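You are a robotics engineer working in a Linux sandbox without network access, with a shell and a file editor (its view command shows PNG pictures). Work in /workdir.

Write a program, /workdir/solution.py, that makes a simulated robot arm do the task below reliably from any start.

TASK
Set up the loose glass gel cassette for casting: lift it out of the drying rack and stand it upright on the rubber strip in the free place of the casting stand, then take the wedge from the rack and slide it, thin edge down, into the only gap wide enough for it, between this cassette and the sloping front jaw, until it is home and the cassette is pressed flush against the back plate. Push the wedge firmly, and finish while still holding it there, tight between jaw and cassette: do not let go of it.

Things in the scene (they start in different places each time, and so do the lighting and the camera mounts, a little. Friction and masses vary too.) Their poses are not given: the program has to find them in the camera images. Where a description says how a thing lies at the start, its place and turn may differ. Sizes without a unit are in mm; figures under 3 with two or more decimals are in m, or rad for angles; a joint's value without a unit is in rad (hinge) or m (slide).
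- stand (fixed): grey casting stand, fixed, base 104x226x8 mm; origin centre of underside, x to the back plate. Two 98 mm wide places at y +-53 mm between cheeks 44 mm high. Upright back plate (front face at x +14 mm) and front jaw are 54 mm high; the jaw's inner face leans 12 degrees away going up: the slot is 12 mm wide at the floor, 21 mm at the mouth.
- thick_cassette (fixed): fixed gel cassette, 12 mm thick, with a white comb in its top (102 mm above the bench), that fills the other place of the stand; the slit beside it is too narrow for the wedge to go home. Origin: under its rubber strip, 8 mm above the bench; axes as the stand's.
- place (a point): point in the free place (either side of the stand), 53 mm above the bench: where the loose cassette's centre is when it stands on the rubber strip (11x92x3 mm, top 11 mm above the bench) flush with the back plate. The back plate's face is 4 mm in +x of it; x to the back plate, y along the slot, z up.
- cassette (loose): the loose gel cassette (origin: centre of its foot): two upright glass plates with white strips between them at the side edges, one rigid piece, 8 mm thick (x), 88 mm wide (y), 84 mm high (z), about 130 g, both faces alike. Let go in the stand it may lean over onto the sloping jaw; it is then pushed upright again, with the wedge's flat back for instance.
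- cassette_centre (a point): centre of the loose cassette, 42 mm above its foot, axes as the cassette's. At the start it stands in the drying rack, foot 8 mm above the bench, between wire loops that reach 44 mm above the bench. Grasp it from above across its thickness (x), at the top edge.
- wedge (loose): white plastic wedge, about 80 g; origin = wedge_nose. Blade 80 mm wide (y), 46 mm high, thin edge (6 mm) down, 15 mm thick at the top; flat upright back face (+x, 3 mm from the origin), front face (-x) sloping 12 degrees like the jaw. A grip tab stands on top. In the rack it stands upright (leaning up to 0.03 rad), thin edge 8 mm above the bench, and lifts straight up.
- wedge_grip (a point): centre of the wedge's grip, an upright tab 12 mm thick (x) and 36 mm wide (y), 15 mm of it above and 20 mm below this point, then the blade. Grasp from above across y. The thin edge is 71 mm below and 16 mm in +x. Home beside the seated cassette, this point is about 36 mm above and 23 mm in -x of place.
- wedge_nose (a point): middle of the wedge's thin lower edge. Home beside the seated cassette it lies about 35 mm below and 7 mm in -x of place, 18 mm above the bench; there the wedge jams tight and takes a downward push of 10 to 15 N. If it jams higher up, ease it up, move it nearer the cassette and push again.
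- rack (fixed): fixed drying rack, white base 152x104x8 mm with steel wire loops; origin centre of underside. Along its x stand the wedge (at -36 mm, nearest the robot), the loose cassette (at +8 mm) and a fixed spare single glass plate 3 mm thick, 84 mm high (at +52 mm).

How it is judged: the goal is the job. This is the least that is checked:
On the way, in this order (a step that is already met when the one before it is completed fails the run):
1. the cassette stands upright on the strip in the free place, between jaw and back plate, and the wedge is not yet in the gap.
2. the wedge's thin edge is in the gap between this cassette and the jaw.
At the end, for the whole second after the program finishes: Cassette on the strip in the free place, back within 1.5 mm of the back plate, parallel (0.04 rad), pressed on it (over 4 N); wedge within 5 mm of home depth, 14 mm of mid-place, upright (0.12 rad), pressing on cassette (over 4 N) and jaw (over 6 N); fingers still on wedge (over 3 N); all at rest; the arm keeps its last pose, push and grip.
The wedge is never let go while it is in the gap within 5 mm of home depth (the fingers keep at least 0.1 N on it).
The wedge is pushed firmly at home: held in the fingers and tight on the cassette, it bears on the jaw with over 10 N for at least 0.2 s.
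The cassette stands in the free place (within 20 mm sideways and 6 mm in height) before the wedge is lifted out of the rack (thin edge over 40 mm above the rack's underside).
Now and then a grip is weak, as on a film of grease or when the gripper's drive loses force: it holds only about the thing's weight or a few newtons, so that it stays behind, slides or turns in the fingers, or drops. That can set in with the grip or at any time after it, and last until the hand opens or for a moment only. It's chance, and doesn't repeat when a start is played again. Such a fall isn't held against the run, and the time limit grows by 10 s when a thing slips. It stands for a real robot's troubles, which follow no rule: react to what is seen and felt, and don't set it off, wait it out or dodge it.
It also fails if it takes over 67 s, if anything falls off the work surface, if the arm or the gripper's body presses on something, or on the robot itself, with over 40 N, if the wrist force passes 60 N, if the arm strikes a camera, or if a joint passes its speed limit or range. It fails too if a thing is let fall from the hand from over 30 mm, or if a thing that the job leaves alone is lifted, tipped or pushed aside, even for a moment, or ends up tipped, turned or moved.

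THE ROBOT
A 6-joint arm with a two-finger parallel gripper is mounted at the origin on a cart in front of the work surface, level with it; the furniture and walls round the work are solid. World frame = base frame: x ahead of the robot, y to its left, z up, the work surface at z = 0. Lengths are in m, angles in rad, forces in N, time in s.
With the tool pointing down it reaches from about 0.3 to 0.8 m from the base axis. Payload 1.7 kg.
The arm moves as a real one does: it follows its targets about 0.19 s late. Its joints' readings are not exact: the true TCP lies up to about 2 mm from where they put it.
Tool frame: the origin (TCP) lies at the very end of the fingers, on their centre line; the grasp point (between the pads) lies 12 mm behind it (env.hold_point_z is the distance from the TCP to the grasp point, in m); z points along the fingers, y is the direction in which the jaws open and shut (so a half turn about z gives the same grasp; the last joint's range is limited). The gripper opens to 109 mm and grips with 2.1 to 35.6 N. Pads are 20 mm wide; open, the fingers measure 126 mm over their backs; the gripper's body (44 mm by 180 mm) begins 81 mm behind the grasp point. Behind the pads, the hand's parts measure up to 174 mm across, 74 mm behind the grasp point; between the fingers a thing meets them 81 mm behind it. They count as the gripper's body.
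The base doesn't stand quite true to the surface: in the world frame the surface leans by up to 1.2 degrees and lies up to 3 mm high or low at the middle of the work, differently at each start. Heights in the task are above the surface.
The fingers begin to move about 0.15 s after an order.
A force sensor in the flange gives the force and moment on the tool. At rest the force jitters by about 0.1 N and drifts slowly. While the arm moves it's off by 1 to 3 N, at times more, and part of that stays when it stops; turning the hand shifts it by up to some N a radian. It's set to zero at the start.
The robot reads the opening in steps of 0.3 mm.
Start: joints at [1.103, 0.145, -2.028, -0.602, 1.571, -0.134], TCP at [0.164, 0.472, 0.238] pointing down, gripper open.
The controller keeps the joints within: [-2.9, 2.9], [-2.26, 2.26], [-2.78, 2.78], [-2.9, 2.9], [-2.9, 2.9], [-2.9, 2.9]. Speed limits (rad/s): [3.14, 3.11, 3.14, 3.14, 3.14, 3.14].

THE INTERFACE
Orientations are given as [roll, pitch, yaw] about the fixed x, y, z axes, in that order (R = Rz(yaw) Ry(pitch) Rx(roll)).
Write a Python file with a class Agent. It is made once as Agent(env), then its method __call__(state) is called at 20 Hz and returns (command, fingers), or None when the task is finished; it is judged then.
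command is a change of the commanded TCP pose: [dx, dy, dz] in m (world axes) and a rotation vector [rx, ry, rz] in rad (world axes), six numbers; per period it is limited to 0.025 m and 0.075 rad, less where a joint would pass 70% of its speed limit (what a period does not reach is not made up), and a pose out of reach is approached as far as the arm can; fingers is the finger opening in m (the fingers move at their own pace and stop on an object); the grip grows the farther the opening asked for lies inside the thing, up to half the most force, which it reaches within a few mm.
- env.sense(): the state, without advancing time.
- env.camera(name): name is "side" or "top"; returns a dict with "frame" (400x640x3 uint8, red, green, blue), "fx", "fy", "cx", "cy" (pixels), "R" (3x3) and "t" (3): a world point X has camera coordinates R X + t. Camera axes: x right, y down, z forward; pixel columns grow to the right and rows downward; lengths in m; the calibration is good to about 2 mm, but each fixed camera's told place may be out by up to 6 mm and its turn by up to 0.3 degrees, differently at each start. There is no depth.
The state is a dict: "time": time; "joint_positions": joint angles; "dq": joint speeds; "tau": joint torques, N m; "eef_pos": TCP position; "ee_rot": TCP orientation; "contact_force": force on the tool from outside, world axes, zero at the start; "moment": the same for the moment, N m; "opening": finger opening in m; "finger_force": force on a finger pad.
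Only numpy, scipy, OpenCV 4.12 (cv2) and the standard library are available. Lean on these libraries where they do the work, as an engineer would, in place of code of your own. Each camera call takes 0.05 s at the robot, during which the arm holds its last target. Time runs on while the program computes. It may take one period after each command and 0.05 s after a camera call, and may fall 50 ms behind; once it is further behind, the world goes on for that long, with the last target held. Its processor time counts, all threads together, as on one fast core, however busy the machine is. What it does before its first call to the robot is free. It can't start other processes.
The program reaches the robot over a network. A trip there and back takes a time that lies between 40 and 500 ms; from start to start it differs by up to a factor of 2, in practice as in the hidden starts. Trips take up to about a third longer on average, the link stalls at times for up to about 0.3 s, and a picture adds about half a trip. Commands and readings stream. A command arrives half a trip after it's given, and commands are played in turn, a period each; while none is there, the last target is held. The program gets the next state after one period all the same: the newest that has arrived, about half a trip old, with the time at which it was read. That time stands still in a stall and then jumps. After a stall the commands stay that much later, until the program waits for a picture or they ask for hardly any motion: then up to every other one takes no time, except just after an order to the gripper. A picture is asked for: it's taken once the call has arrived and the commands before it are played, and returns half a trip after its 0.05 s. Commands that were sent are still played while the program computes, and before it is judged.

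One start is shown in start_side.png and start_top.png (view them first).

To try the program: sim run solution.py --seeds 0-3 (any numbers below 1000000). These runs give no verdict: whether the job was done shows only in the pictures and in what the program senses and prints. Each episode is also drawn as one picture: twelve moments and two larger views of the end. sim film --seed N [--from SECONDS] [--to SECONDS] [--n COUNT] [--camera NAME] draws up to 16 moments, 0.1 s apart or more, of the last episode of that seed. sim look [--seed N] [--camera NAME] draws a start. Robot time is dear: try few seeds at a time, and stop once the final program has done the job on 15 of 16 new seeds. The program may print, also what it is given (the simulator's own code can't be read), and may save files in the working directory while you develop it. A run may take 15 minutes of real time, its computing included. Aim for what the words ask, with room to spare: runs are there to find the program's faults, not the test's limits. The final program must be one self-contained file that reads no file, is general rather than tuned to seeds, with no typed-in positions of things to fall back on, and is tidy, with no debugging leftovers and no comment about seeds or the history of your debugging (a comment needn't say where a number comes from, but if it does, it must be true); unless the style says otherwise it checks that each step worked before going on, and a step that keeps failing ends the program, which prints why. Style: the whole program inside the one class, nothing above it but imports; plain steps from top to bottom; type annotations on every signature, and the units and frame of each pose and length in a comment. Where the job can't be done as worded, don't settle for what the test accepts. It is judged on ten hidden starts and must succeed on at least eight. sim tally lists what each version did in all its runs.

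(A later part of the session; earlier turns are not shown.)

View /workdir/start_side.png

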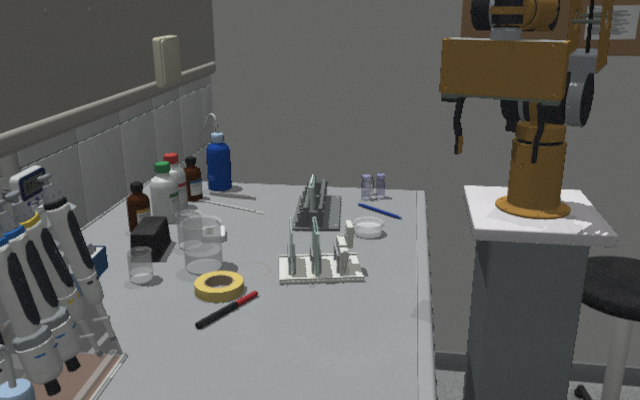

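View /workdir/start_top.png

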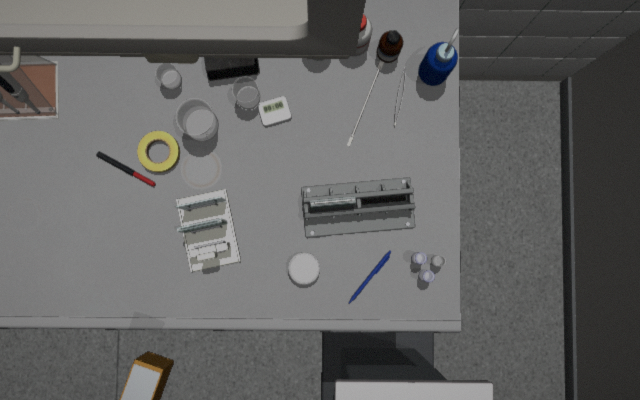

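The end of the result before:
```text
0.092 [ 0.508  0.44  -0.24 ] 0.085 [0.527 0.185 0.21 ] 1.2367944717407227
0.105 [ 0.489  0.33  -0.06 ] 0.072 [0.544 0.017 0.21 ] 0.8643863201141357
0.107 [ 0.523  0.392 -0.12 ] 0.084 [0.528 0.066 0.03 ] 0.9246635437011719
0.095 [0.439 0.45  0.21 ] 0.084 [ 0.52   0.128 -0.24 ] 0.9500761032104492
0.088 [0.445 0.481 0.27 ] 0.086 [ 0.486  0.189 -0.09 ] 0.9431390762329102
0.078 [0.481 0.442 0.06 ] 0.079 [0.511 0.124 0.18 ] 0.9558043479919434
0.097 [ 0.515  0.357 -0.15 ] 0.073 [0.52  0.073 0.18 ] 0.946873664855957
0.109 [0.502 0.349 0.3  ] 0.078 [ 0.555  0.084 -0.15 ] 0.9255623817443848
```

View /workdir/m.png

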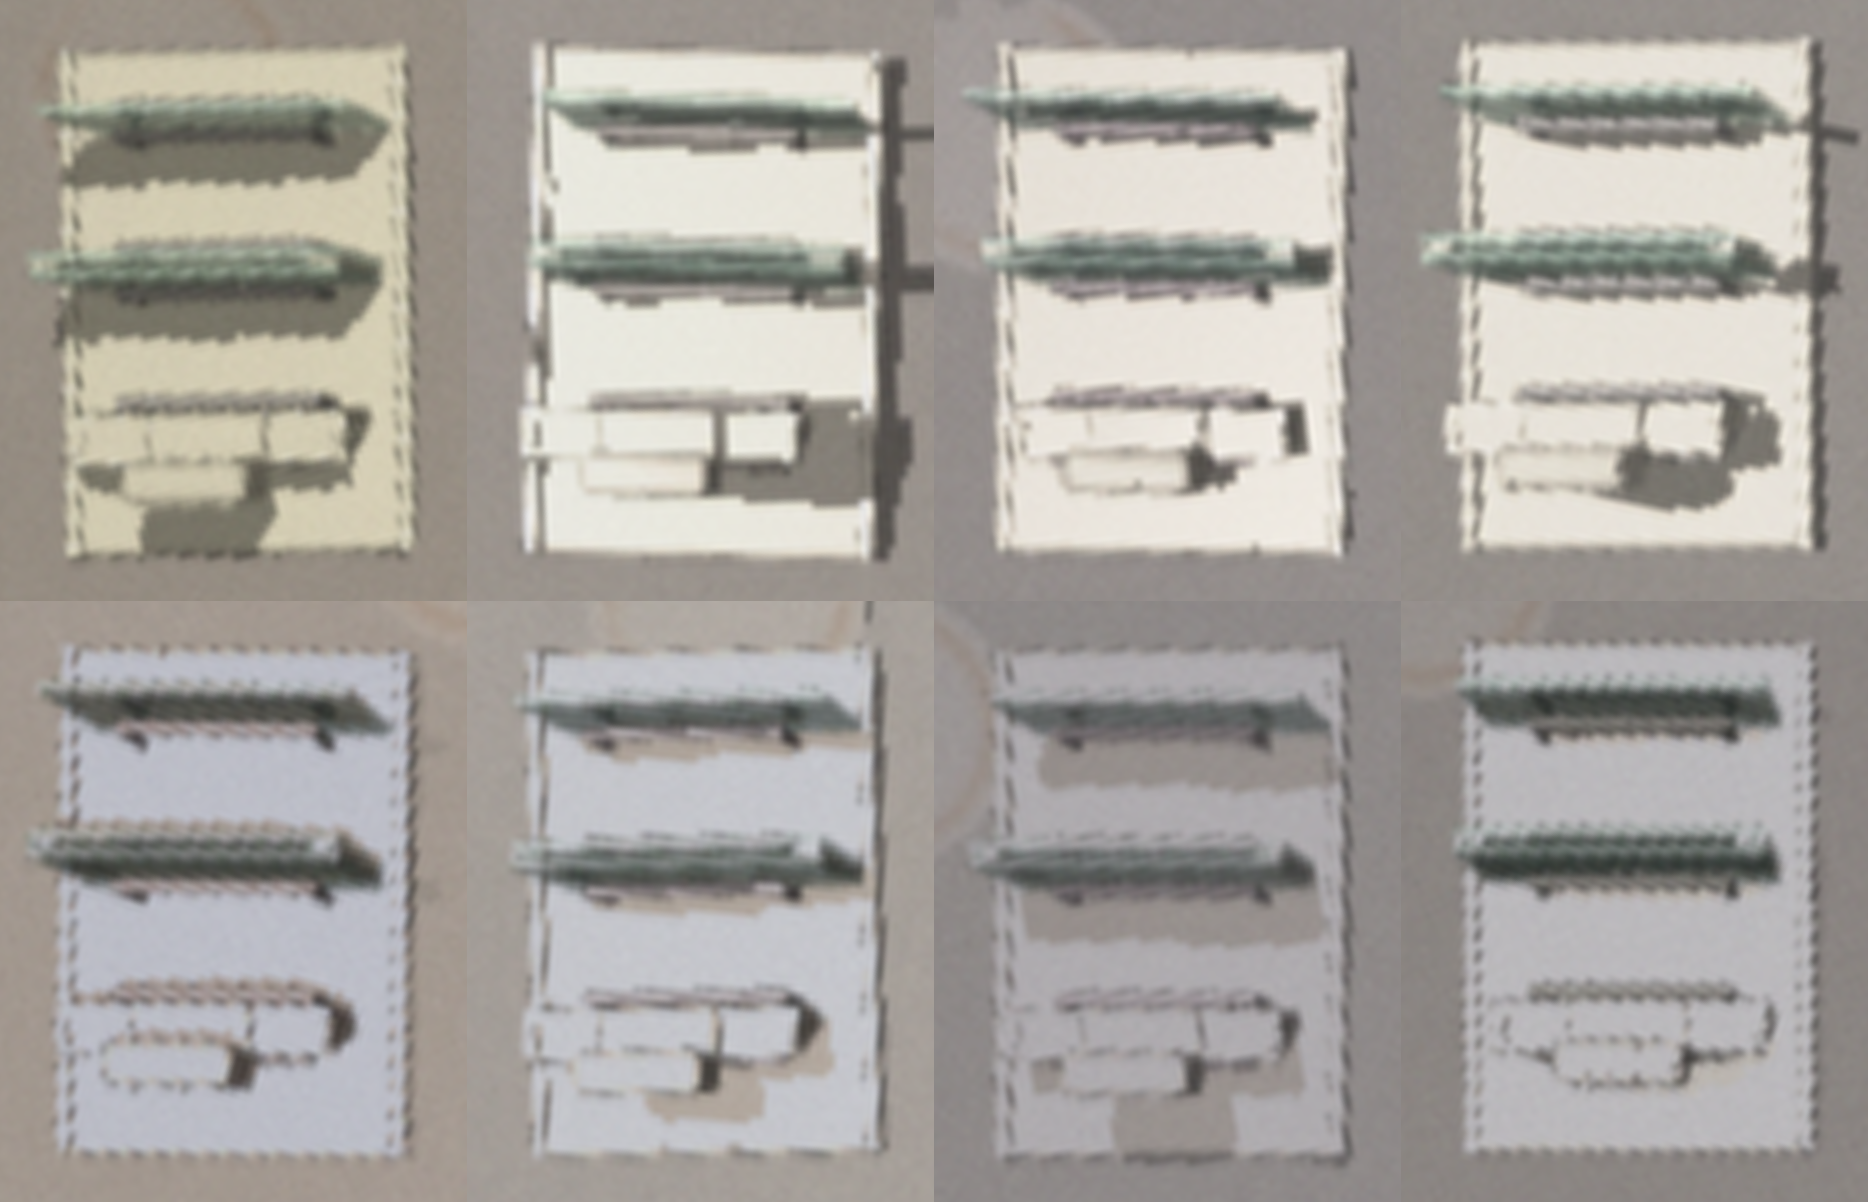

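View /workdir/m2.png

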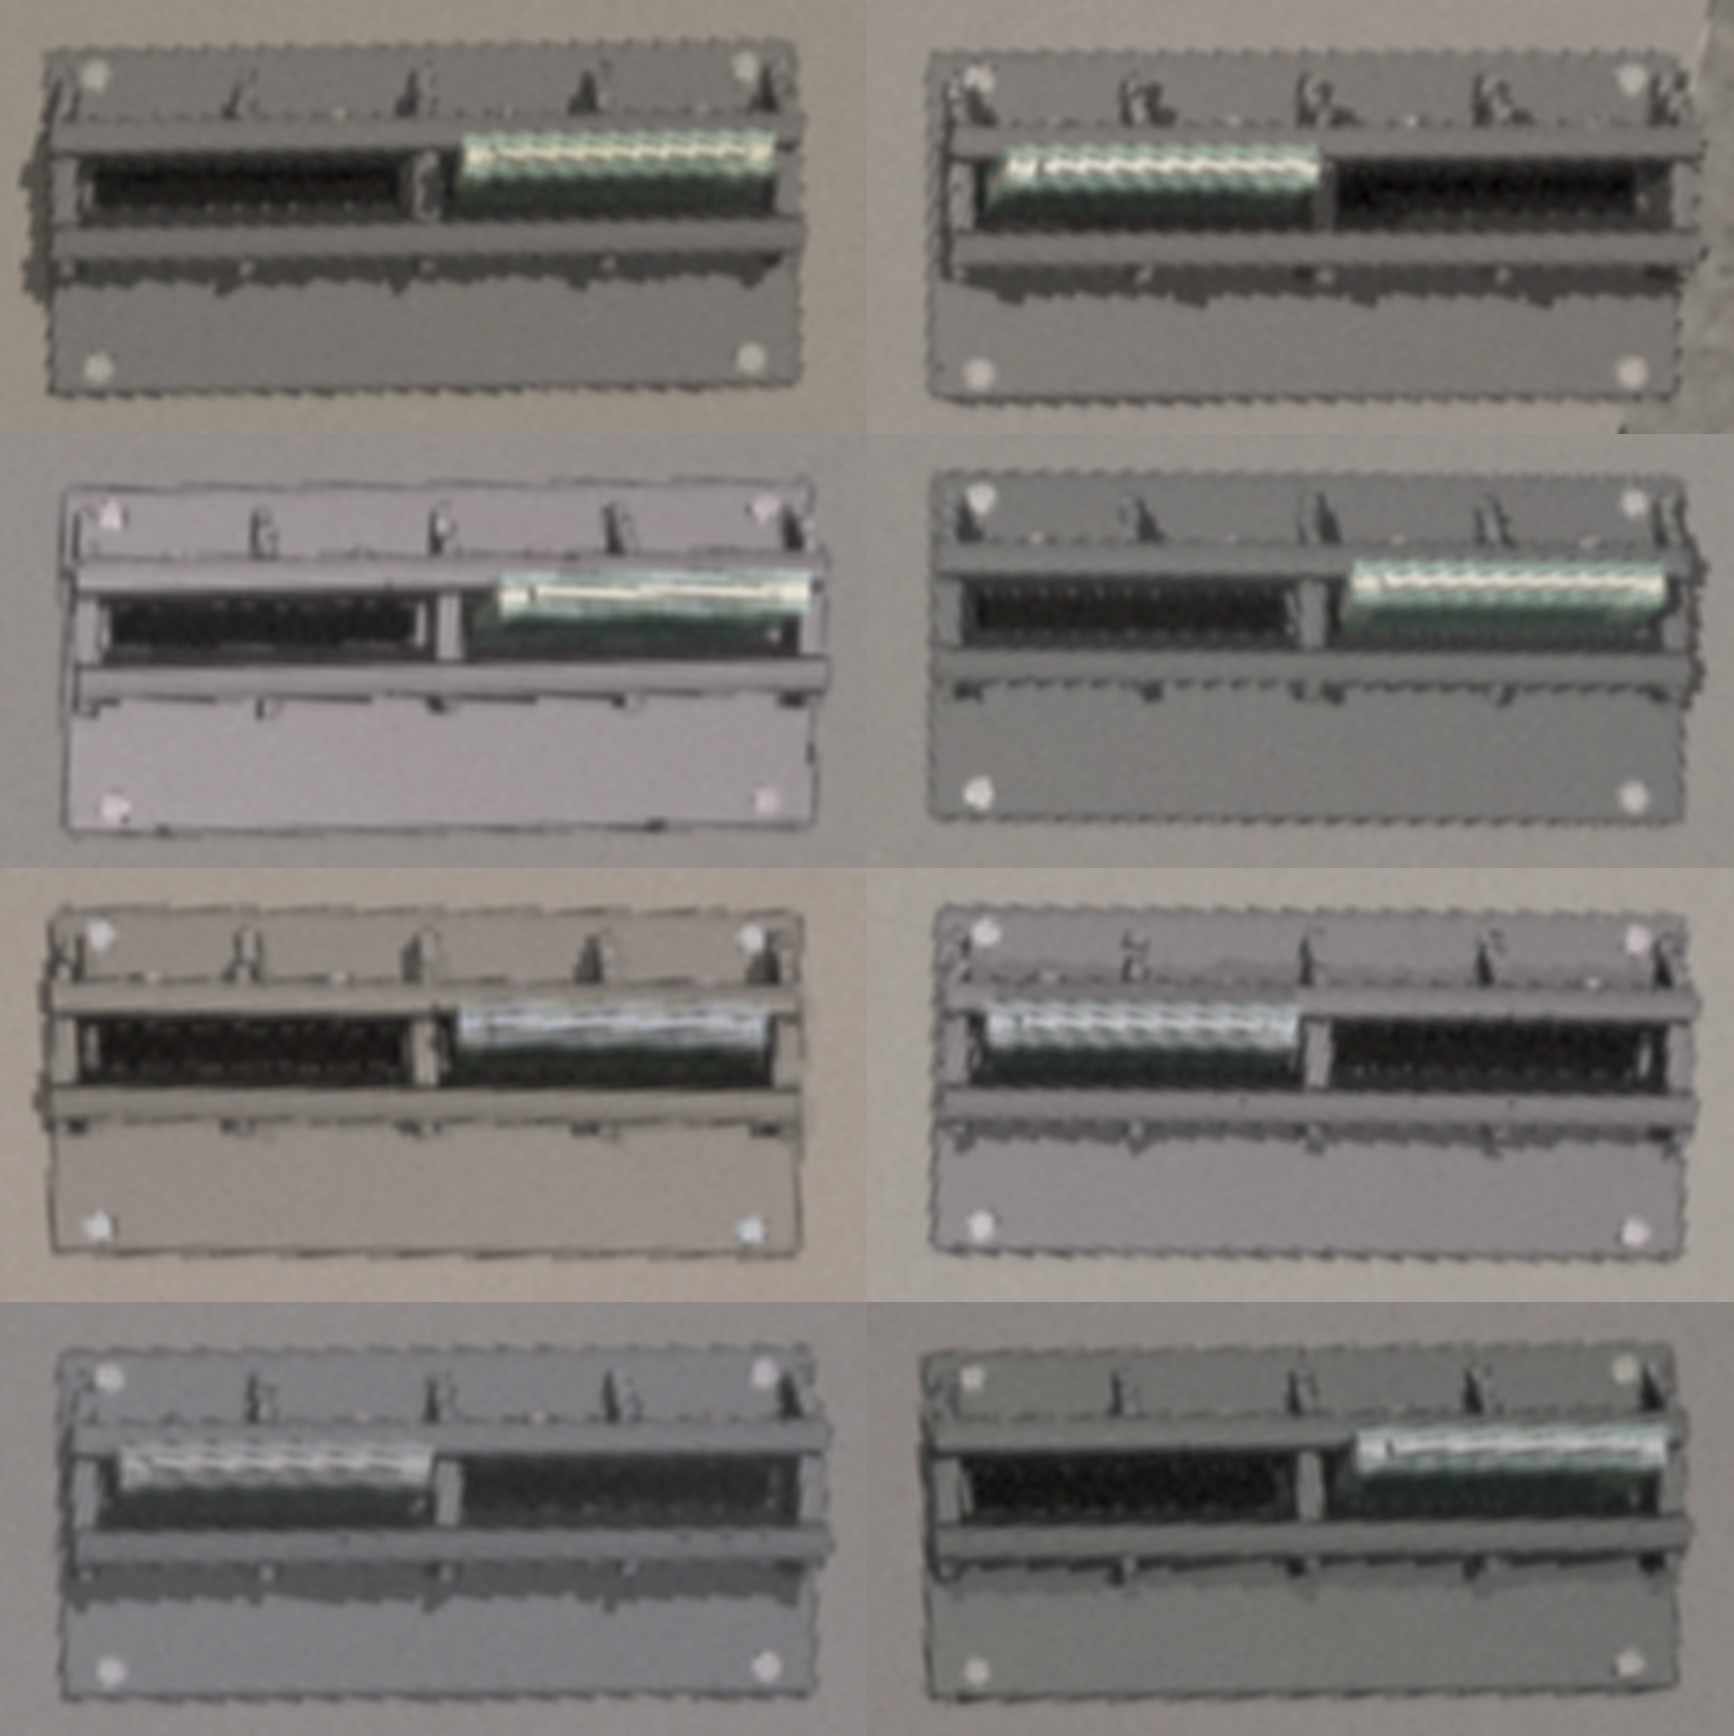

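```bash
cd /workdir; mkdir -p log; cat > ex1.py <<'E'
import numpy as np, pickle, time, os, cv2
from scipy.spatial.transform import Rotation as Ro
def proj(c,X):
    Y=X@np.array(c['R']).T+c['t']; return np.stack([c['fx']*Y[...,0]/Y[...,2]+c['cx'],c['fy']*Y[...,1]/Y[...,2]+c['cy']],-1)
def rect(c,pose,z,hx,hy,step,interp=cv2.INTER_LINEAR):
    x,y=np.meshgrid(np.arange(-hx,hx+1e-9,step),np.arange(-hy,hy+1e-9,step),indexing='ij')
    cs,sn=np.cos(pose[2]),np.sin(pose[2])
    X=np.stack([pose[0]+cs*x-sn*y,pose[1]+sn*x+cs*y,0*x+z],-1)
    uv=proj(c,X).astype(np.float32)
    return cv2.remap(c['frame'],uv,None,interp,borderMode=cv2.BORDER_REPLICATE)
def find(c,sx,sy):
    best=(-1,)
    for yaw in np.arange(-.42,.43,.03):
        im=np.log(rect(c,(.52,.22,yaw),.008,.24,.40,.002).astype(np.float32)+10)
        gx=np.minimum(np.abs(cv2.Sobel(im,-1,0,1)).mean(2)/4,.15); gy=np.minimum(np.abs(cv2.Sobel(im,-1,1,0)).mean(2)/4,.15)
        a,b=round(sx/.004),round(sy/.004)
        ex=cv2.blur(np.maximum(gx-gy,0),(2*b+1,1)); ey=cv2.blur(np.maximum(gy-gx,0),(1,2*a+1))
        s=(np.roll(ex,a,0)*np.roll(ex,-a,0)*np.roll(ey,b,1)*np.roll(ey,-b,1)).clip(0)**.25
        i,j=np.unravel_index(s.argmax(),s.shape)
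        if s[i,j]>best[0]:
            x,y=i*.002-.24,j*.002-.40
            best=(s[i,j],(.52+np.cos(yaw)*x-np.sin(yaw)*y,.22+np.sin(yaw)*x+np.cos(yaw)*y,yaw))
    return best[1]
class Agent:
    def __init__(s, env):
        s.env=env; s.g=s.run(); s.L=[]; s.I=[]; s.f=.109
    def __call__(s, st):
        s.st=st
        r=next(s.g,None)
        s.L.append((st,s.p.copy(),s.f))
        if r is None:
            pickle.dump((s.L,s.I,s.rs),open(f'/workdir/log/e{s.rs[0][1]:.3f}.pkl','wb'));print(s.rs)
        return r
    def wait(s,T):
        for i in range(round(T*20)): yield np.zeros(6),s.f
    def move(s,p,yaw,T):
        p0=s.p.copy();R0=s.R;R1=Ro.from_euler('xyz',[np.pi,0,yaw]);rv=(R1*R0.inv()).as_rotvec();n=round(T*20);u0=0
        for i in range(1,n+1):
            u=.5-.5*np.cos(np.pi*i/n);d=(u-u0)*(np.array(p)-p0);s.p=s.p+d
            yield np.r_[d,rv*(u-u0)],s.f
            u0=u
        s.R=R1
    def snap(s):
        yield from s.wait(.6)
        s.I.append((s.env.camera('top'),s.env.camera('side'),s.env.sense()))
    def run(s):
        s.p=s.st['eef_pos'].copy();s.R=Ro.from_euler('xyz',s.st['ee_rot'])
        yield from s.snap()
        r=find(s.I[0][0],.152,.104);t=find(s.I[0][0],.104,.226);s.rs=(r,t)
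        W=lambda q,x,y,z:np.array([q[0]+np.cos(q[2])*x-np.sin(q[2])*y,q[1]+np.sin(q[2])*x+np.cos(q[2])*y,z])
        s.f=.04
        yield from s.move(W(r,.008,0,.125),r[2]+np.pi/2,1.6); yield from s.snap()
        yield from s.move(W(r,-.05,0,.125),r[2],1.6); yield from s.snap()
        s.f=.0
        yield from s.move(W(t,-.1,0,.13),t[2]+np.pi/2,1.6); yield from s.snap()
        yield from s.move(W(t,-.1,0,.13),t[2],1.6); yield from s.snap()
        yield from s.move(W(t,-.04,0,.13),t[2],.5)
        yield from s.move(W(t,-.04,0,.02),t[2],1.2); yield from s.wait(.5)
        f0=s.st['contact_force'][2]
        while s.st['contact_force'][2]-f0<3 and s.p[2]>-.01:
            s.p=s.p+[0,0,-.0003]; yield np.array([0,0,-.0003,0,0,0]),s.f
        yield from s.wait(1)
        yield from s.move(s.p+[0,0,.001],t[2],.1); yield from s.wait(1)
        yield from s.move(s.p+[0,0,.01],t[2],.3); yield from s.wait(.5)
E
sim run ex1.py --seeds 0-1; ls log
```

```text
seed 0: stopped at 17.42 s: the force at the wrist passed 60 N (17.42 s, 0.51 s of it while the program computed)
  peaks (forces smoothed over 0.04 s; joint_speed as a share of its limit): {'wrist_N': 60.45, 'joint_speed': 0.5}
seed 1: ran (21.07 s, 0.53 s of it while the program computed)
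  peaks (forces smoothed over 0.04 s; joint_speed as a share of its limit): {'wrist_N': 56.76, 'joint_speed': 0.61}
  printed:
    ((np.float64(0.5074677057133725), np.float64(0.43943322811259317), np.float64(-0.2100000000000002)), (np.float64(0.5255484945650113), np.float64(0.18437396727023844), np.float64(0.20999999999999946)))
seed 0 drawn, picture: /workdir/pics/film_10_0.png
seed 1 drawn, picture: /workdir/pics/film_10_1.png
2 run
e0.439.pkl
```

View /workdir/pics/film_10_1.png

```bash
cd /workdir; python3 -c "
import pickle,numpy as np,cv2
np.set_printoptions(precision=2,suppress=True,linewidth=200)
L,I,rs=pickle.load(open('log/e0.439.pkl','rb'))
for i,(s,p,f) in enumerate(L):
  if i%4==0 or i>len(L)-75: print(i,round(s['time'],2),p*1e3,(s['eef_pos']-p)*1e3,s['contact_force'],s['moment'],round(s['opening']*1e3,1),round(s['finger_force'],1))
cv2.imwrite('m.png',np.vstack([np.hstack([cv2.resize(a['frame'][60:330,100:460,::-1],None,fx=2,fy=2,interpolation=cv2.INTER_CUBIC) for a in b[:2]]) for b in I[1:]]))
"
```

View /workdir/m.png

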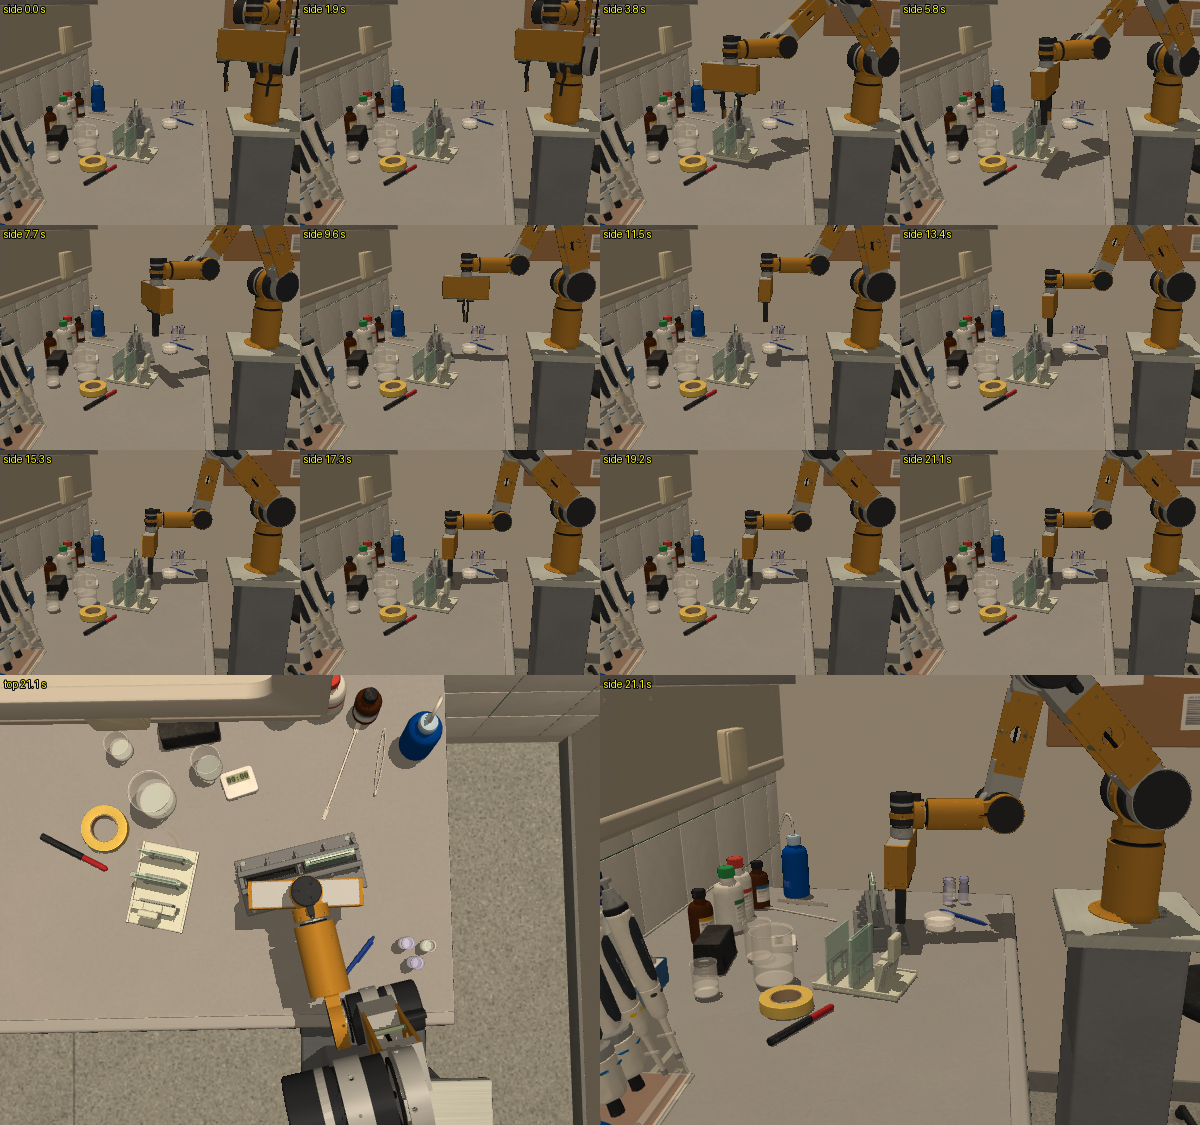

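```text
0 0.0 [163.58 472.   237.66] [0. 0. 0.] [0. 0. 0.] [0.01 0.01 0.01] 108.8 0.0
4 0.15 [163.58 472.   237.66] [ 0. -0. -0.] [ 0.09 -0.02  0.03] [-0.01 -0.01  0.  ] 108.8 0.0
8 0.35 [163.58 472.   237.66] [ 0.   -0.    0.01] [-0.07  0.17  0.22] [-0.02 -0.   -0.01] 108.8 0.0
12 0.55 [164.43 471.92 237.39] [-0.85  0.08  0.27] [-0.05  0.    0.32] [0.01 0.02 0.01] 108.8 0.0
16 1.68 [184.35 469.98 231.01] [-20.76   2.02   6.65] [-0.1  -0.09  0.09] [ 0. -0.  0.] 108.8 0.0
20 1.89 [227.87 465.74 217.06] [-58.71   5.37  20.65] [-0.79  0.17  1.21] [-0.01  0.03 -0.02] 91.6 0.0
24 2.08 [288.39 459.85 197.68] [-94.9    9.07  31.84] [ 0.14  0.57 -0.06] [-0.    0.05  0.01] 63.2 0.0
28 2.29 [356.67 453.21 175.81] [-112.04   11.2    37.27] [1.06 1.37 1.11] [0.02 0.03 0.01] 40.7 0.0
32 2.49 [422.33 446.81 154.78] [-115.2    11.8    38.34] [ 0.34  1.56 -0.04] [0.   0.02 0.01] 39.9 0.0
36 2.69 [475.37 441.65 137.79] [-100.77   10.27   33.48] [0.32 0.08 1.07] [ 0.   -0.01  0.01] 39.9 0.0
40 2.89 [507.72 438.5  127.43] [-69.96   7.71  24.6 ] [-0.36  1.39  0.28] [-0.   -0.01  0.01] 39.9 0.0
44 3.08 [515.29 437.77 125.  ] [-31.27   3.7   12.41] [ 0.14  0.41 -1.04] [-0.   -0.03  0.  ] 39.9 0.0
48 3.29 [515.29 437.77 125.  ] [-4.82  0.36  2.97] [ 1.1   1.16 -0.49] [ 0.01 -0.04  0.  ] 39.9 0.0
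52 3.49 [515.29 437.77 125.  ] [-0.34  0.6   1.96] [ 0.44  0.75 -0.16] [ 0.01 -0.    0.  ] 39.9 0.0
56 3.68 [515.16 437.79 125.  ] [0.11 0.84 1.77] [ 0.61  1.05 -0.43] [ 0.   -0.01  0.  ] 39.9 0.0
60 4.33 [511.94 438.48 125.  ] [ 3.6  -0.34  0.86] [ 0.2   1.32 -0.34] [ 0.01 -0.02 -0.  ] 39.9 0.0
64 4.53 [504.92 439.98 125.  ] [10.63 -1.83  0.86] [ 1.04  0.87 -0.14] [ 0.    0.   -0.01] 39.9 0.0
68 4.72 [495.16 442.06 125.  ] [16.7  -5.21 -2.59] [0.67 0.01 0.54] [-0.   -0.02  0.  ] 39.9 0.0
72 4.92 [484.15 444.4  125.  ] [19.67 -5.96 -3.11] [-0.92 -0.44 -0.86] [-0.  0.  0.] 39.9 0.0
76 5.12 [473.56 446.66 125.  ] [20.08 -5.84 -2.93] [-1.28 -1.33  0.62] [-0.    0.    0.02] 39.9 0.0
80 5.33 [465.   448.48 125.  ] [17.7  -5.15 -2.85] [-4.67 -0.97  0.54] [ 0.    0.01 -0.  ] 39.9 0.0
84 5.53 [459.79 449.6  125.  ] [13.15 -4.02 -2.77] [-4.21 -0.37  0.83] [-0.    0.03 -0.01] 39.9 0.0
88 5.72 [458.57 449.86 125.  ] [ 6.85 -2.58 -2.73] [-5.99  0.61 -0.2 ] [ 0.01  0.03 -0.02] 39.9 0.0
92 5.92 [458.57 449.86 125.  ] [ 2.78 -1.66 -2.68] [-6.99  1.43 -0.47] [ 0.    0.04 -0.04] 39.9 0.0
96 6.12 [458.57 449.86 125.  ] [ 1.35 -0.79 -1.23] [-6.4   0.98 -0.39] [ 0.02  0.03 -0.03] 39.9 0.0
100 6.33 [458.49 449.17 125.01] [0.59 0.83 0.35] [-7.15  0.98 -0.54] [-0.    0.03 -0.05] 39.9 0.0
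104 6.94 [456.75 432.95 125.3 ] [ 2.03 17.3   0.52] [-6.54  1.18 -0.37] [ 0.01  0.03 -0.04] 39.9 0.0
108 7.14 [452.93 397.51 125.91] [ 3.38 49.49 -0.4 ] [-6.73  2.05  0.16] [ 0.03  0.03 -0.04] 25.6 0.0
112 7.34 [447.63 348.25 126.77] [ 6.09 77.21 -0.95] [-6.91  0.55  0.12] [ 0.04  0.03 -0.02] 1.3 0.0
116 7.53 [441.65 292.66 127.75] [ 8.84 97.26 -1.04] [-5.9  -0.64 -0.65] [ 0.04  0.02 -0.02] 0.5 0.0
120 7.74 [435.89 239.2  128.68] [ 9.48 95.69 -0.66] [-3.86 -1.82  2.64] [-0.    0.01  0.01] 0.5 0.0
124 7.93 [431.24 196.02 129.43] [ 8.96 85.97 -0.25] [-1.62 -1.42  1.15] [-0.01  0.02  0.01] 0.5 0.0
128 8.14 [428.41 169.69 129.89] [ 6.3  59.42  0.36] [0.06 0.58 0.83] [-0.01 -0.    0.03] 0.5 0.0
132 8.34 [427.75 163.53 130.  ] [ 2.76 27.16  0.99] [ 0.56 -0.08 -0.5 ] [-0.01  0.01  0.01] 0.5 0.0
136 8.54 [427.75 163.53 130.  ] [0.39 6.64 1.34] [ 1.    1.88 -0.59] [-0.03  0.01 -0.  ] 0.5 0.0
140 8.74 [427.75 163.53 130.  ] [-0.09  2.17  1.18] [ 1.53  1.82 -0.22] [ 0.02 -0.02 -0.03] 0.5 0.0
144 8.94 [427.75 163.53 130.  ] [0.1  1.02 1.01] [0.91 1.96 0.18] [ 0.    0.   -0.01] 0.5 0.0
148 9.55 [427.75 163.53 130.  ] [0.26 0.42 0.94] [1.37 2.09 0.11] [ 0.02 -0.01 -0.01] 0.5 0.0
152 9.75 [427.75 163.53 130.  ] [0.23 0.41 0.93] [1.01 2.07 0.93] [ 0.03 -0.01  0.  ] 0.5 0.0
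156 9.95 [427.75 163.53 130.  ] [0.13 0.39 0.86] [ 0.91  1.08 -0.61] [-0.   -0.01 -0.02] 0.5 0.0
160 10.15 [427.75 163.53 130.  ] [0.31 0.43 1.05] [0.45 0.37 1.21] [-0.02 -0.01  0.01] 0.5 0.0
164 10.35 [427.75 163.53 130.  ] [0.33 0.43 1.1 ] [-0.8  -0.88  0.55] [ 0.01 -0.    0.01] 0.5 0.0
168 10.55 [427.75 163.53 130.  ] [0.36 0.45 1.15] [-2.8  -1.41 -0.75] [-0.    0.01 -0.02] 0.5 0.0
172 10.75 [427.75 163.53 130.  ] [0.38 0.45 1.16] [-4.28 -0.07 -0.71] [ 0.01  0.03 -0.03] 0.5 0.0
176 10.95 [427.75 163.53 130.  ] [0.38 0.45 1.17] [-5.11  0.71  0.65] [-0.01  0.04 -0.01] 0.5 0.0
180 11.15 [427.75 163.53 130.  ] [0.38 0.45 1.16] [-5.53  0.01 -0.61] [-0.01  0.03 -0.03] 0.5 0.0
184 11.35 [427.75 163.53 130.  ] [0.45 0.12 1.16] [-5.63  0.32 -0.33] [ 0.    0.04 -0.02] 0.5 0.0
188 11.55 [429.18 163.83 130.  ] [-0.96 -0.31  1.17] [-5.5   0.19  0.1 ] [-0.01  0.04 -0.02] 0.5 0.0
192 12.18 [457.09 169.78 130.  ] [-28.98  -6.01   1.16] [-5.86 -0.05 -0.18] [ 0.01  0.04 -0.04] 0.5 0.0
196 12.38 [484.99 175.73 130.  ] [-47.1   -9.62   1.93] [-7.18 -0.61 -0.44] [-0.01  0.08 -0.04] 0.5 0.0
200 12.57 [486.43 176.04 125.81] [-19.46  -3.43   5.78] [-5.94  0.62  0.77] [ 0.01  0.03 -0.05] 0.5 0.0
204 12.78 [486.43 176.04 108.48] [-2.76  0.3  21.63] [-6.49 -0.07  0.36] [ 0.01  0.   -0.03] 0.5 0.0
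208 12.97 [486.43 176.04  82.18] [-0.36  0.84 39.84] [-5.51 -0.08  1.29] [ 0.    0.02 -0.03] 0.5 0.0
212 13.17 [486.43 176.04  53.95] [ 2.07  1.39 50.2 ] [-6.01  0.81  1.5 ] [ 0.01  0.02 -0.03] 0.5 0.0
216 13.38 [486.43 176.04  31.37] [ 1.91  1.34 44.37] [-5.68  0.88  0.57] [-0.    0.01 -0.03] 0.5 0.0
220 13.57 [486.43 176.04  20.47] [ 1.52  1.25 28.02] [-6.37 -0.53  0.32] [-0.01  0.03 -0.03] 0.5 0.0
224 13.77 [486.43 176.04  20.  ] [0.65 1.06 9.14] [-4.89  0.04 -0.52] [-0.    0.02 -0.01] 0.5 0.0
228 13.97 [486.43 176.04  20.  ] [0.55 1.04 2.01] [-6.39  0.41 -0.15] [ 0.01  0.02 -0.02] 0.5 0.0
232 14.18 [486.43 176.04  19.7 ] [0.55 1.03 2.04] [-5.84  0.35  0.54] [ 0.02  0.05 -0.03] 0.5 0.0
236 14.38 [486.43 176.04  18.5 ] [0.25 0.97 2.71] [-6.26  0.32  0.45] [-0.    0.03 -0.03] 0.5 0.0
240 14.57 [486.43 176.04  17.3 ] [0.18 0.65 2.95] [-6.05  0.67  0.19] [-0.02  0.04 -0.02] 0.5 0.0
244 14.78 [486.43 176.04  16.1 ] [-0.01  0.38  2.74] [-5.64  0.32  0.09] [ 0.01  0.02 -0.02] 0.5 0.0
248 14.97 [486.43 176.04  14.9 ] [-0.18  0.32  2.71] [-6.13  0.31  0.55] [ 0.01  0.02 -0.01] 0.5 0.0
252 15.18 [486.43 176.04  13.7 ] [-0.37  0.22  2.57] [-6.01 -0.22  0.48] [ 0.01  0.03 -0.04] 0.5 0.0
256 15.38 [486.43 176.04  12.5 ] [-0.58  0.17  2.47] [-5.61 -0.38  0.19] [-0.    0.01 -0.03] 0.5 0.0
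260 15.53 [486.43 176.04  11.3 ] [-0.75  0.14  2.63] [-5.85  0.06  0.11] [ 0.    0.03 -0.02] 0.5 0.0
264 15.78 [486.43 176.04  10.1 ] [-0.4   0.21  2.59] [-6.09  0.27 -0.33] [-0.    0.03 -0.03] 0.5 0.0
268 15.97 [486.43 176.04   8.9 ] [0.06 0.31 2.95] [-6.54  0.01  0.18] [-0.02  0.04 -0.03] 0.5 0.0
269 16.02 [486.43 176.04   8.6 ] [0.1  0.31 2.97] [-6.81  0.05  0.48] [-0.01  0.01 -0.03] 0.5 0.0
270 16.07 [486.43 176.04   8.3 ] [0.13 0.33 2.98] [-6.66 -0.26  0.21] [ 0.    0.02 -0.03] 0.5 0.0
271 16.12 [486.43 176.04   8.  ] [0.14 0.33 3.04] [-6.57 -0.3   0.22] [-0.    0.02 -0.02] 0.5 0.0
272 16.16 [486.43 176.04   7.7 ] [0.16 0.34 3.09] [-6.41 -0.07  0.26] [ 0.01  0.02 -0.04] 0.5 0.0
273 16.23 [486.43 176.04   7.4 ] [0.17 0.34 3.  ] [-6.75 -0.02  0.59] [ 0.    0.01 -0.02] 0.5 0.0
274 16.27 [486.43 176.04   7.1 ] [0.19 0.34 3.05] [-6.6   0.31  0.44] [ 0.    0.04 -0.03] 0.5 0.0
275 16.32 [486.43 176.04   6.8 ] [0.2  0.34 3.01] [-6.1   0.26  0.54] [ 0.    0.01 -0.03] 0.5 0.0
276 16.38 [486.43 176.04   6.5 ] [0.21 0.35 3.02] [-6.32 -0.29  0.8 ] [-0.01  0.03 -0.03] 0.5 0.0
277 16.43 [486.43 176.04   6.2 ] [0.21 0.36 3.02] [-6.06 -0.46  0.45] [-0.01  0.01 -0.03] 0.5 0.0
278 16.48 [486.43 176.04   5.9 ] [0.21 0.34 3.01] [-6.45 -0.1   0.25] [ 0.01  0.02 -0.03] 0.5 0.0
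279 16.52 [486.43 176.04   5.6 ] [0.22 0.35 3.02] [-6.3   0.04  0.14] [ 0.    0.01 -0.03] 0.5 0.0
280 16.57 [486.43 176.04   5.3 ] [0.23 0.36 3.03] [-6.03  0.16  0.46] [ 0.01  0.02 -0.02] 0.5 0.0
281 16.62 [486.43 176.04   5.  ] [0.23 0.35 3.02] [-6.25  0.23  0.66] [-0.02  0.02 -0.02] 0.5 0.0
282 16.67 [486.43 176.04   4.7 ] [0.22 0.35 3.07] [-6.39  0.06  0.64] [ 0.    0.01 -0.04] 0.5 0.0
283 16.73 [486.43 176.04   4.7 ] [0.28 0.36 2.8 ] [-9.1  -0.41  4.89] [-0.13  0.59 -0.01] 0.5 2.0
284 16.77 [486.43 176.04   4.7 ] [0.32 0.37 2.72] [-17.18  -2.93  14.41] [-0.53  2.32  0.01] 0.5 6.9
285 16.82 [486.43 176.04   4.7 ] [0.34 0.37 2.69] [-22.7   -4.29  19.85] [-0.81  3.39  0.  ] 0.5 9.6
286 16.88 [486.43 176.04   4.7 ] [0.36 0.38 2.66] [-27.8   -5.49  25.33] [-1.06  4.45 -0.01] 0.5 12.3
287 16.93 [486.43 176.04   4.7 ] [0.38 0.38 2.63] [-33.88  -6.93  32.02] [-1.39  5.71 -0.  ] 0.5 15.6
288 16.98 [486.43 176.04   4.7 ] [0.39 0.39 2.61] [-38.92  -8.3   37.31] [-1.63  6.73  0.  ] 0.5 18.3
289 17.02 [486.43 176.04   4.7 ] [0.4  0.39 2.59] [-41.18  -8.76  39.5 ] [-1.76  7.2  -0.  ] 0.5 19.3
290 17.07 [486.43 176.04   4.7 ] [0.41 0.39 2.59] [-42.56  -9.2   40.49] [-1.8   7.46  0.02] 0.5 19.9
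291 17.12 [486.43 176.04   4.7 ] [0.42 0.39 2.59] [-43.42  -9.14  41.6 ] [-1.85  7.64  0.  ] 0.5 20.3
292 17.18 [486.43 176.04   4.7 ] [0.42 0.39 2.59] [-43.86  -9.38  41.73] [-1.88  7.75 -0.  ] 0.5 20.5
293 17.23 [486.43 176.04   4.7 ] [0.42 0.39 2.58] [-44.31  -9.47  42.03] [-1.88  7.8   0.01] 0.5 20.6
294 17.27 [486.43 176.04   4.7 ] [0.55 0.42 2.63] [-32.81  -6.72  30.74] [-1.31  5.44 -0.  ] 0.5 15.0
295 17.32 [486.43 176.04   4.7 ] [0.69 0.47 2.63] [-31.83  -6.29  31.06] [-1.24  5.29  0.02] 0.5 15.2
296 17.38 [486.43 176.04   4.7 ] [0.7  0.47 2.6 ] [-35.89  -7.38  35.9 ] [-1.45  6.14  0.01] 0.5 17.7
297 17.43 [486.43 176.04   4.7 ] [0.71 0.46 2.6 ] [-35.77  -7.38  35.8 ] [-1.45  6.15  0.01] 0.5 17.6
298 17.48 [486.43 176.04   4.7 ] [0.71 0.47 2.61] [-35.91  -7.18  36.04] [-1.45  6.15  0.03] 0.5 17.6
299 17.51 [486.43 176.04   4.7 ] [0.71 0.46 2.61] [-35.78  -7.32  35.66] [-1.44  6.14  0.  ] 0.5 17.6
300 17.57 [486.43 176.04   4.7 ] [0.71 0.46 2.61] [-35.92  -7.38  35.92] [-1.45  6.14 -0.  ] 0.5 17.6
301 17.62 [486.43 176.04   4.7 ] [0.7  0.47 2.61] [-35.82  -7.29  35.91] [-1.45  6.15 -0.01] 0.5 17.6
302 17.68 [486.43 176.04   4.7 ] [0.71 0.46 2.61] [-36.04  -7.48  35.99] [-1.44  6.16  0.02] 0.5 17.6
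303 17.73 [486.43 176.04   5.2 ] [0.71 0.47 2.11] [-35.87  -7.24  36.02] [-1.45  6.16  0.  ] 0.5 17.6
304 17.77 [486.43 176.04   5.7 ] [0.71 0.47 1.61] [-35.74  -7.34  36.  ] [-1.44  6.16  0.01] 0.5 17.6
305 17.82 [486.43 176.04   5.7 ] [0.71 0.47 1.61] [-35.8   -7.33  35.83] [-1.44  6.14  0.01] 0.5 17.6
306 17.87 [486.43 176.04   5.7 ] [0.7  0.47 1.61] [-35.67  -7.31  35.96] [-1.47  6.17  0.02] 0.5 17.6
307 17.93 [486.43 176.04   5.7 ] [0.71 0.47 1.61] [-35.87  -7.44  35.98] [-1.45  6.13  0.01] 0.5 17.6
308 17.98 [486.43 176.04   5.7 ] [0.71 0.46 1.61] [-35.81  -7.4   36.05] [-1.46  6.14  0.01] 0.5 17.6
309 18.02 [486.43 176.04   5.7 ] [0.71 0.46 1.61] [-35.82  -7.35  35.98] [-1.45  6.16  0.02] 0.5 17.6
310 18.07 [486.43 176.04   5.7 ] [0.7  0.46 1.61] [-35.69  -7.23  36.17] [-1.47  6.15  0.02] 0.5 17.6
311 18.12 [486.43 176.04   5.7 ] [0.7  0.47 1.61] [-35.6   -7.44  35.97] [-1.45  6.15  0.01] 0.5 17.6
312 18.16 [486.43 176.04   5.7 ] [0.7  0.46 1.61] [-35.8   -7.56  35.88] [-1.45  6.16 -0.  ] 0.5 17.6
313 18.23 [486.43 176.04   5.7 ] [0.71 0.46 1.61] [-35.82  -7.34  35.99] [-1.45  6.15  0.01] 0.5 17.6
314 18.27 [486.43 176.04   5.7 ] [0.7  0.47 1.61] [-35.62  -7.44  35.91] [-1.45  6.14  0.01] 0.5 17.6
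315 18.31 [486.43 176.04   5.7 ] [0.71 0.47 1.61] [-35.72  -7.54  35.99] [-1.45  6.14  0.02] 0.5 17.6
316 18.38 [486.43 176.04   5.7 ] [0.71 0.46 1.61] [-35.74  -7.42  36.2 ] [-1.45  6.14  0.01] 0.5 17.6
317 18.42 [486.43 176.04   5.7 ] [0.71 0.46 1.62] [-35.99  -7.35  35.96] [-1.44  6.14  0.01] 0.5 17.6
318 18.48 [486.43 176.04   5.7 ] [0.71 0.46 1.61] [-35.79  -7.4   36.13] [-1.46  6.14  0.01] 0.5 17.6
319 18.52 [486.43 176.04   5.7 ] [0.71 0.46 1.61] [-35.76  -7.26  36.16] [-1.47  6.12  0.02] 0.5 17.6
320 18.57 [486.43 176.04   5.7 ] [0.71 0.46 1.61] [-35.67  -7.17  35.92] [-1.45  6.14 -0.  ] 0.5 17.6
321 18.62 [486.43 176.04   5.7 ] [0.71 0.46 1.61] [-35.81  -7.5   35.87] [-1.45  6.15  0.  ] 0.5 17.6
322 18.68 [486.43 176.04   5.7 ] [0.7  0.47 1.61] [-35.85  -7.38  35.74] [-1.48  6.17  0.02] 0.5 17.6
323 18.72 [486.43 176.04   5.7 ] [0.72 0.47 1.62] [-35.7   -7.2   35.98] [-1.44  6.14  0.02] 0.5 17.6
324 18.77 [486.43 176.04   5.7 ] [0.71 0.46 1.61] [-35.79  -7.5   35.89] [-1.46  6.16  0.02] 0.5 17.6
325 18.82 [486.43 176.04   6.37] [0.71 0.47 0.94] [-35.88  -7.4   35.93] [-1.45  6.15 -0.  ] 0.5 17.6
326 18.88 [486.43 176.04   8.2 ] [ 0.71  0.46 -0.88] [-35.95  -7.41  35.86] [-1.45  6.15  0.02] 0.5 17.6
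327 18.93 [486.43 176.04  10.7 ] [ 0.71  0.46 -3.38] [-35.68  -7.29  35.99] [-1.44  6.15  0.  ] 0.5 17.6
328 18.98 [486.43 176.04  13.2 ] [ 0.71  0.46 -5.88] [-35.84  -7.46  36.03] [-1.46  6.14  0.01] 0.5 17.6
329 19.02 [486.43 176.04  15.03] [ 0.71  0.46 -7.72] [-35.95  -7.41  36.22] [-1.43  6.14  0.01] 0.5 17.6
330 19.07 [486.43 176.04  15.7 ] [ 0.71  0.46 -8.39] [-35.65  -7.49  36.  ] [-1.46  6.15  0.02] 0.5 17.6
331 19.12 [486.43 176.04  15.7 ] [ 0.7   0.47 -8.39] [-35.76  -7.24  35.45] [-1.45  6.1  -0.  ] 0.5 17.5
332 19.17 [486.43 176.04  15.7 ] [ 1.16  0.54 -8.04] [-4.71 -0.36  1.11] [-0.01 -0.12 -0.03] 0.5 0.0
333 19.21 [486.43 176.04  15.7 ] [ 1.12  0.53 -7.64] [-6.22 -0.59  0.33] [-0.04  0.01 -0.04] 0.5 0.0
334 19.27 [486.43 176.04  15.7 ] [ 0.83  0.48 -6.35] [-5.25 -0.34 -0.71] [-0.01  0.04 -0.03] 0.5 0.0
335 19.32 [486.43 176.04  15.7 ] [ 1.05  0.54 -4.35] [-5.84 -0.57 -0.5 ] [-0.01  0.03 -0.02] 0.5 0.0
336 19.38 [486.43 176.04  15.7 ] [ 1.64  0.67 -2.01] [-5.67 -0.33 -0.33] [ 0.02  0.04 -0.04] 0.5 0.0
337 19.43 [486.43 176.04  15.7 ] [ 2.15  0.78 -0.14] [-5.59 -0.19 -0.08] [ 0.01  0.06 -0.03] 0.5 0.0
338 19.48 [486.43 176.04  15.7 ] [2.39 0.83 0.97] [-5.99 -0.36 -0.35] [-0.01  0.04 -0.04] 0.5 0.0
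339 19.52 [486.43 176.04  15.7 ] [2.41 0.83 1.44] [-6.03 -0.73 -0.55] [ 0.01  0.05 -0.04] 0.5 0.0
340 19.57 [486.43 176.04  15.7 ] [2.28 0.82 1.54] [-5.66 -0.2  -0.37] [ 0.01  0.04 -0.04] 0.5 0.0
341 19.62 [486.43 176.04  15.7 ] [1.83 0.7  1.34] [-6.26 -0.28 -0.26] [-0.02  0.04 -0.03] 0.5 0.0
```

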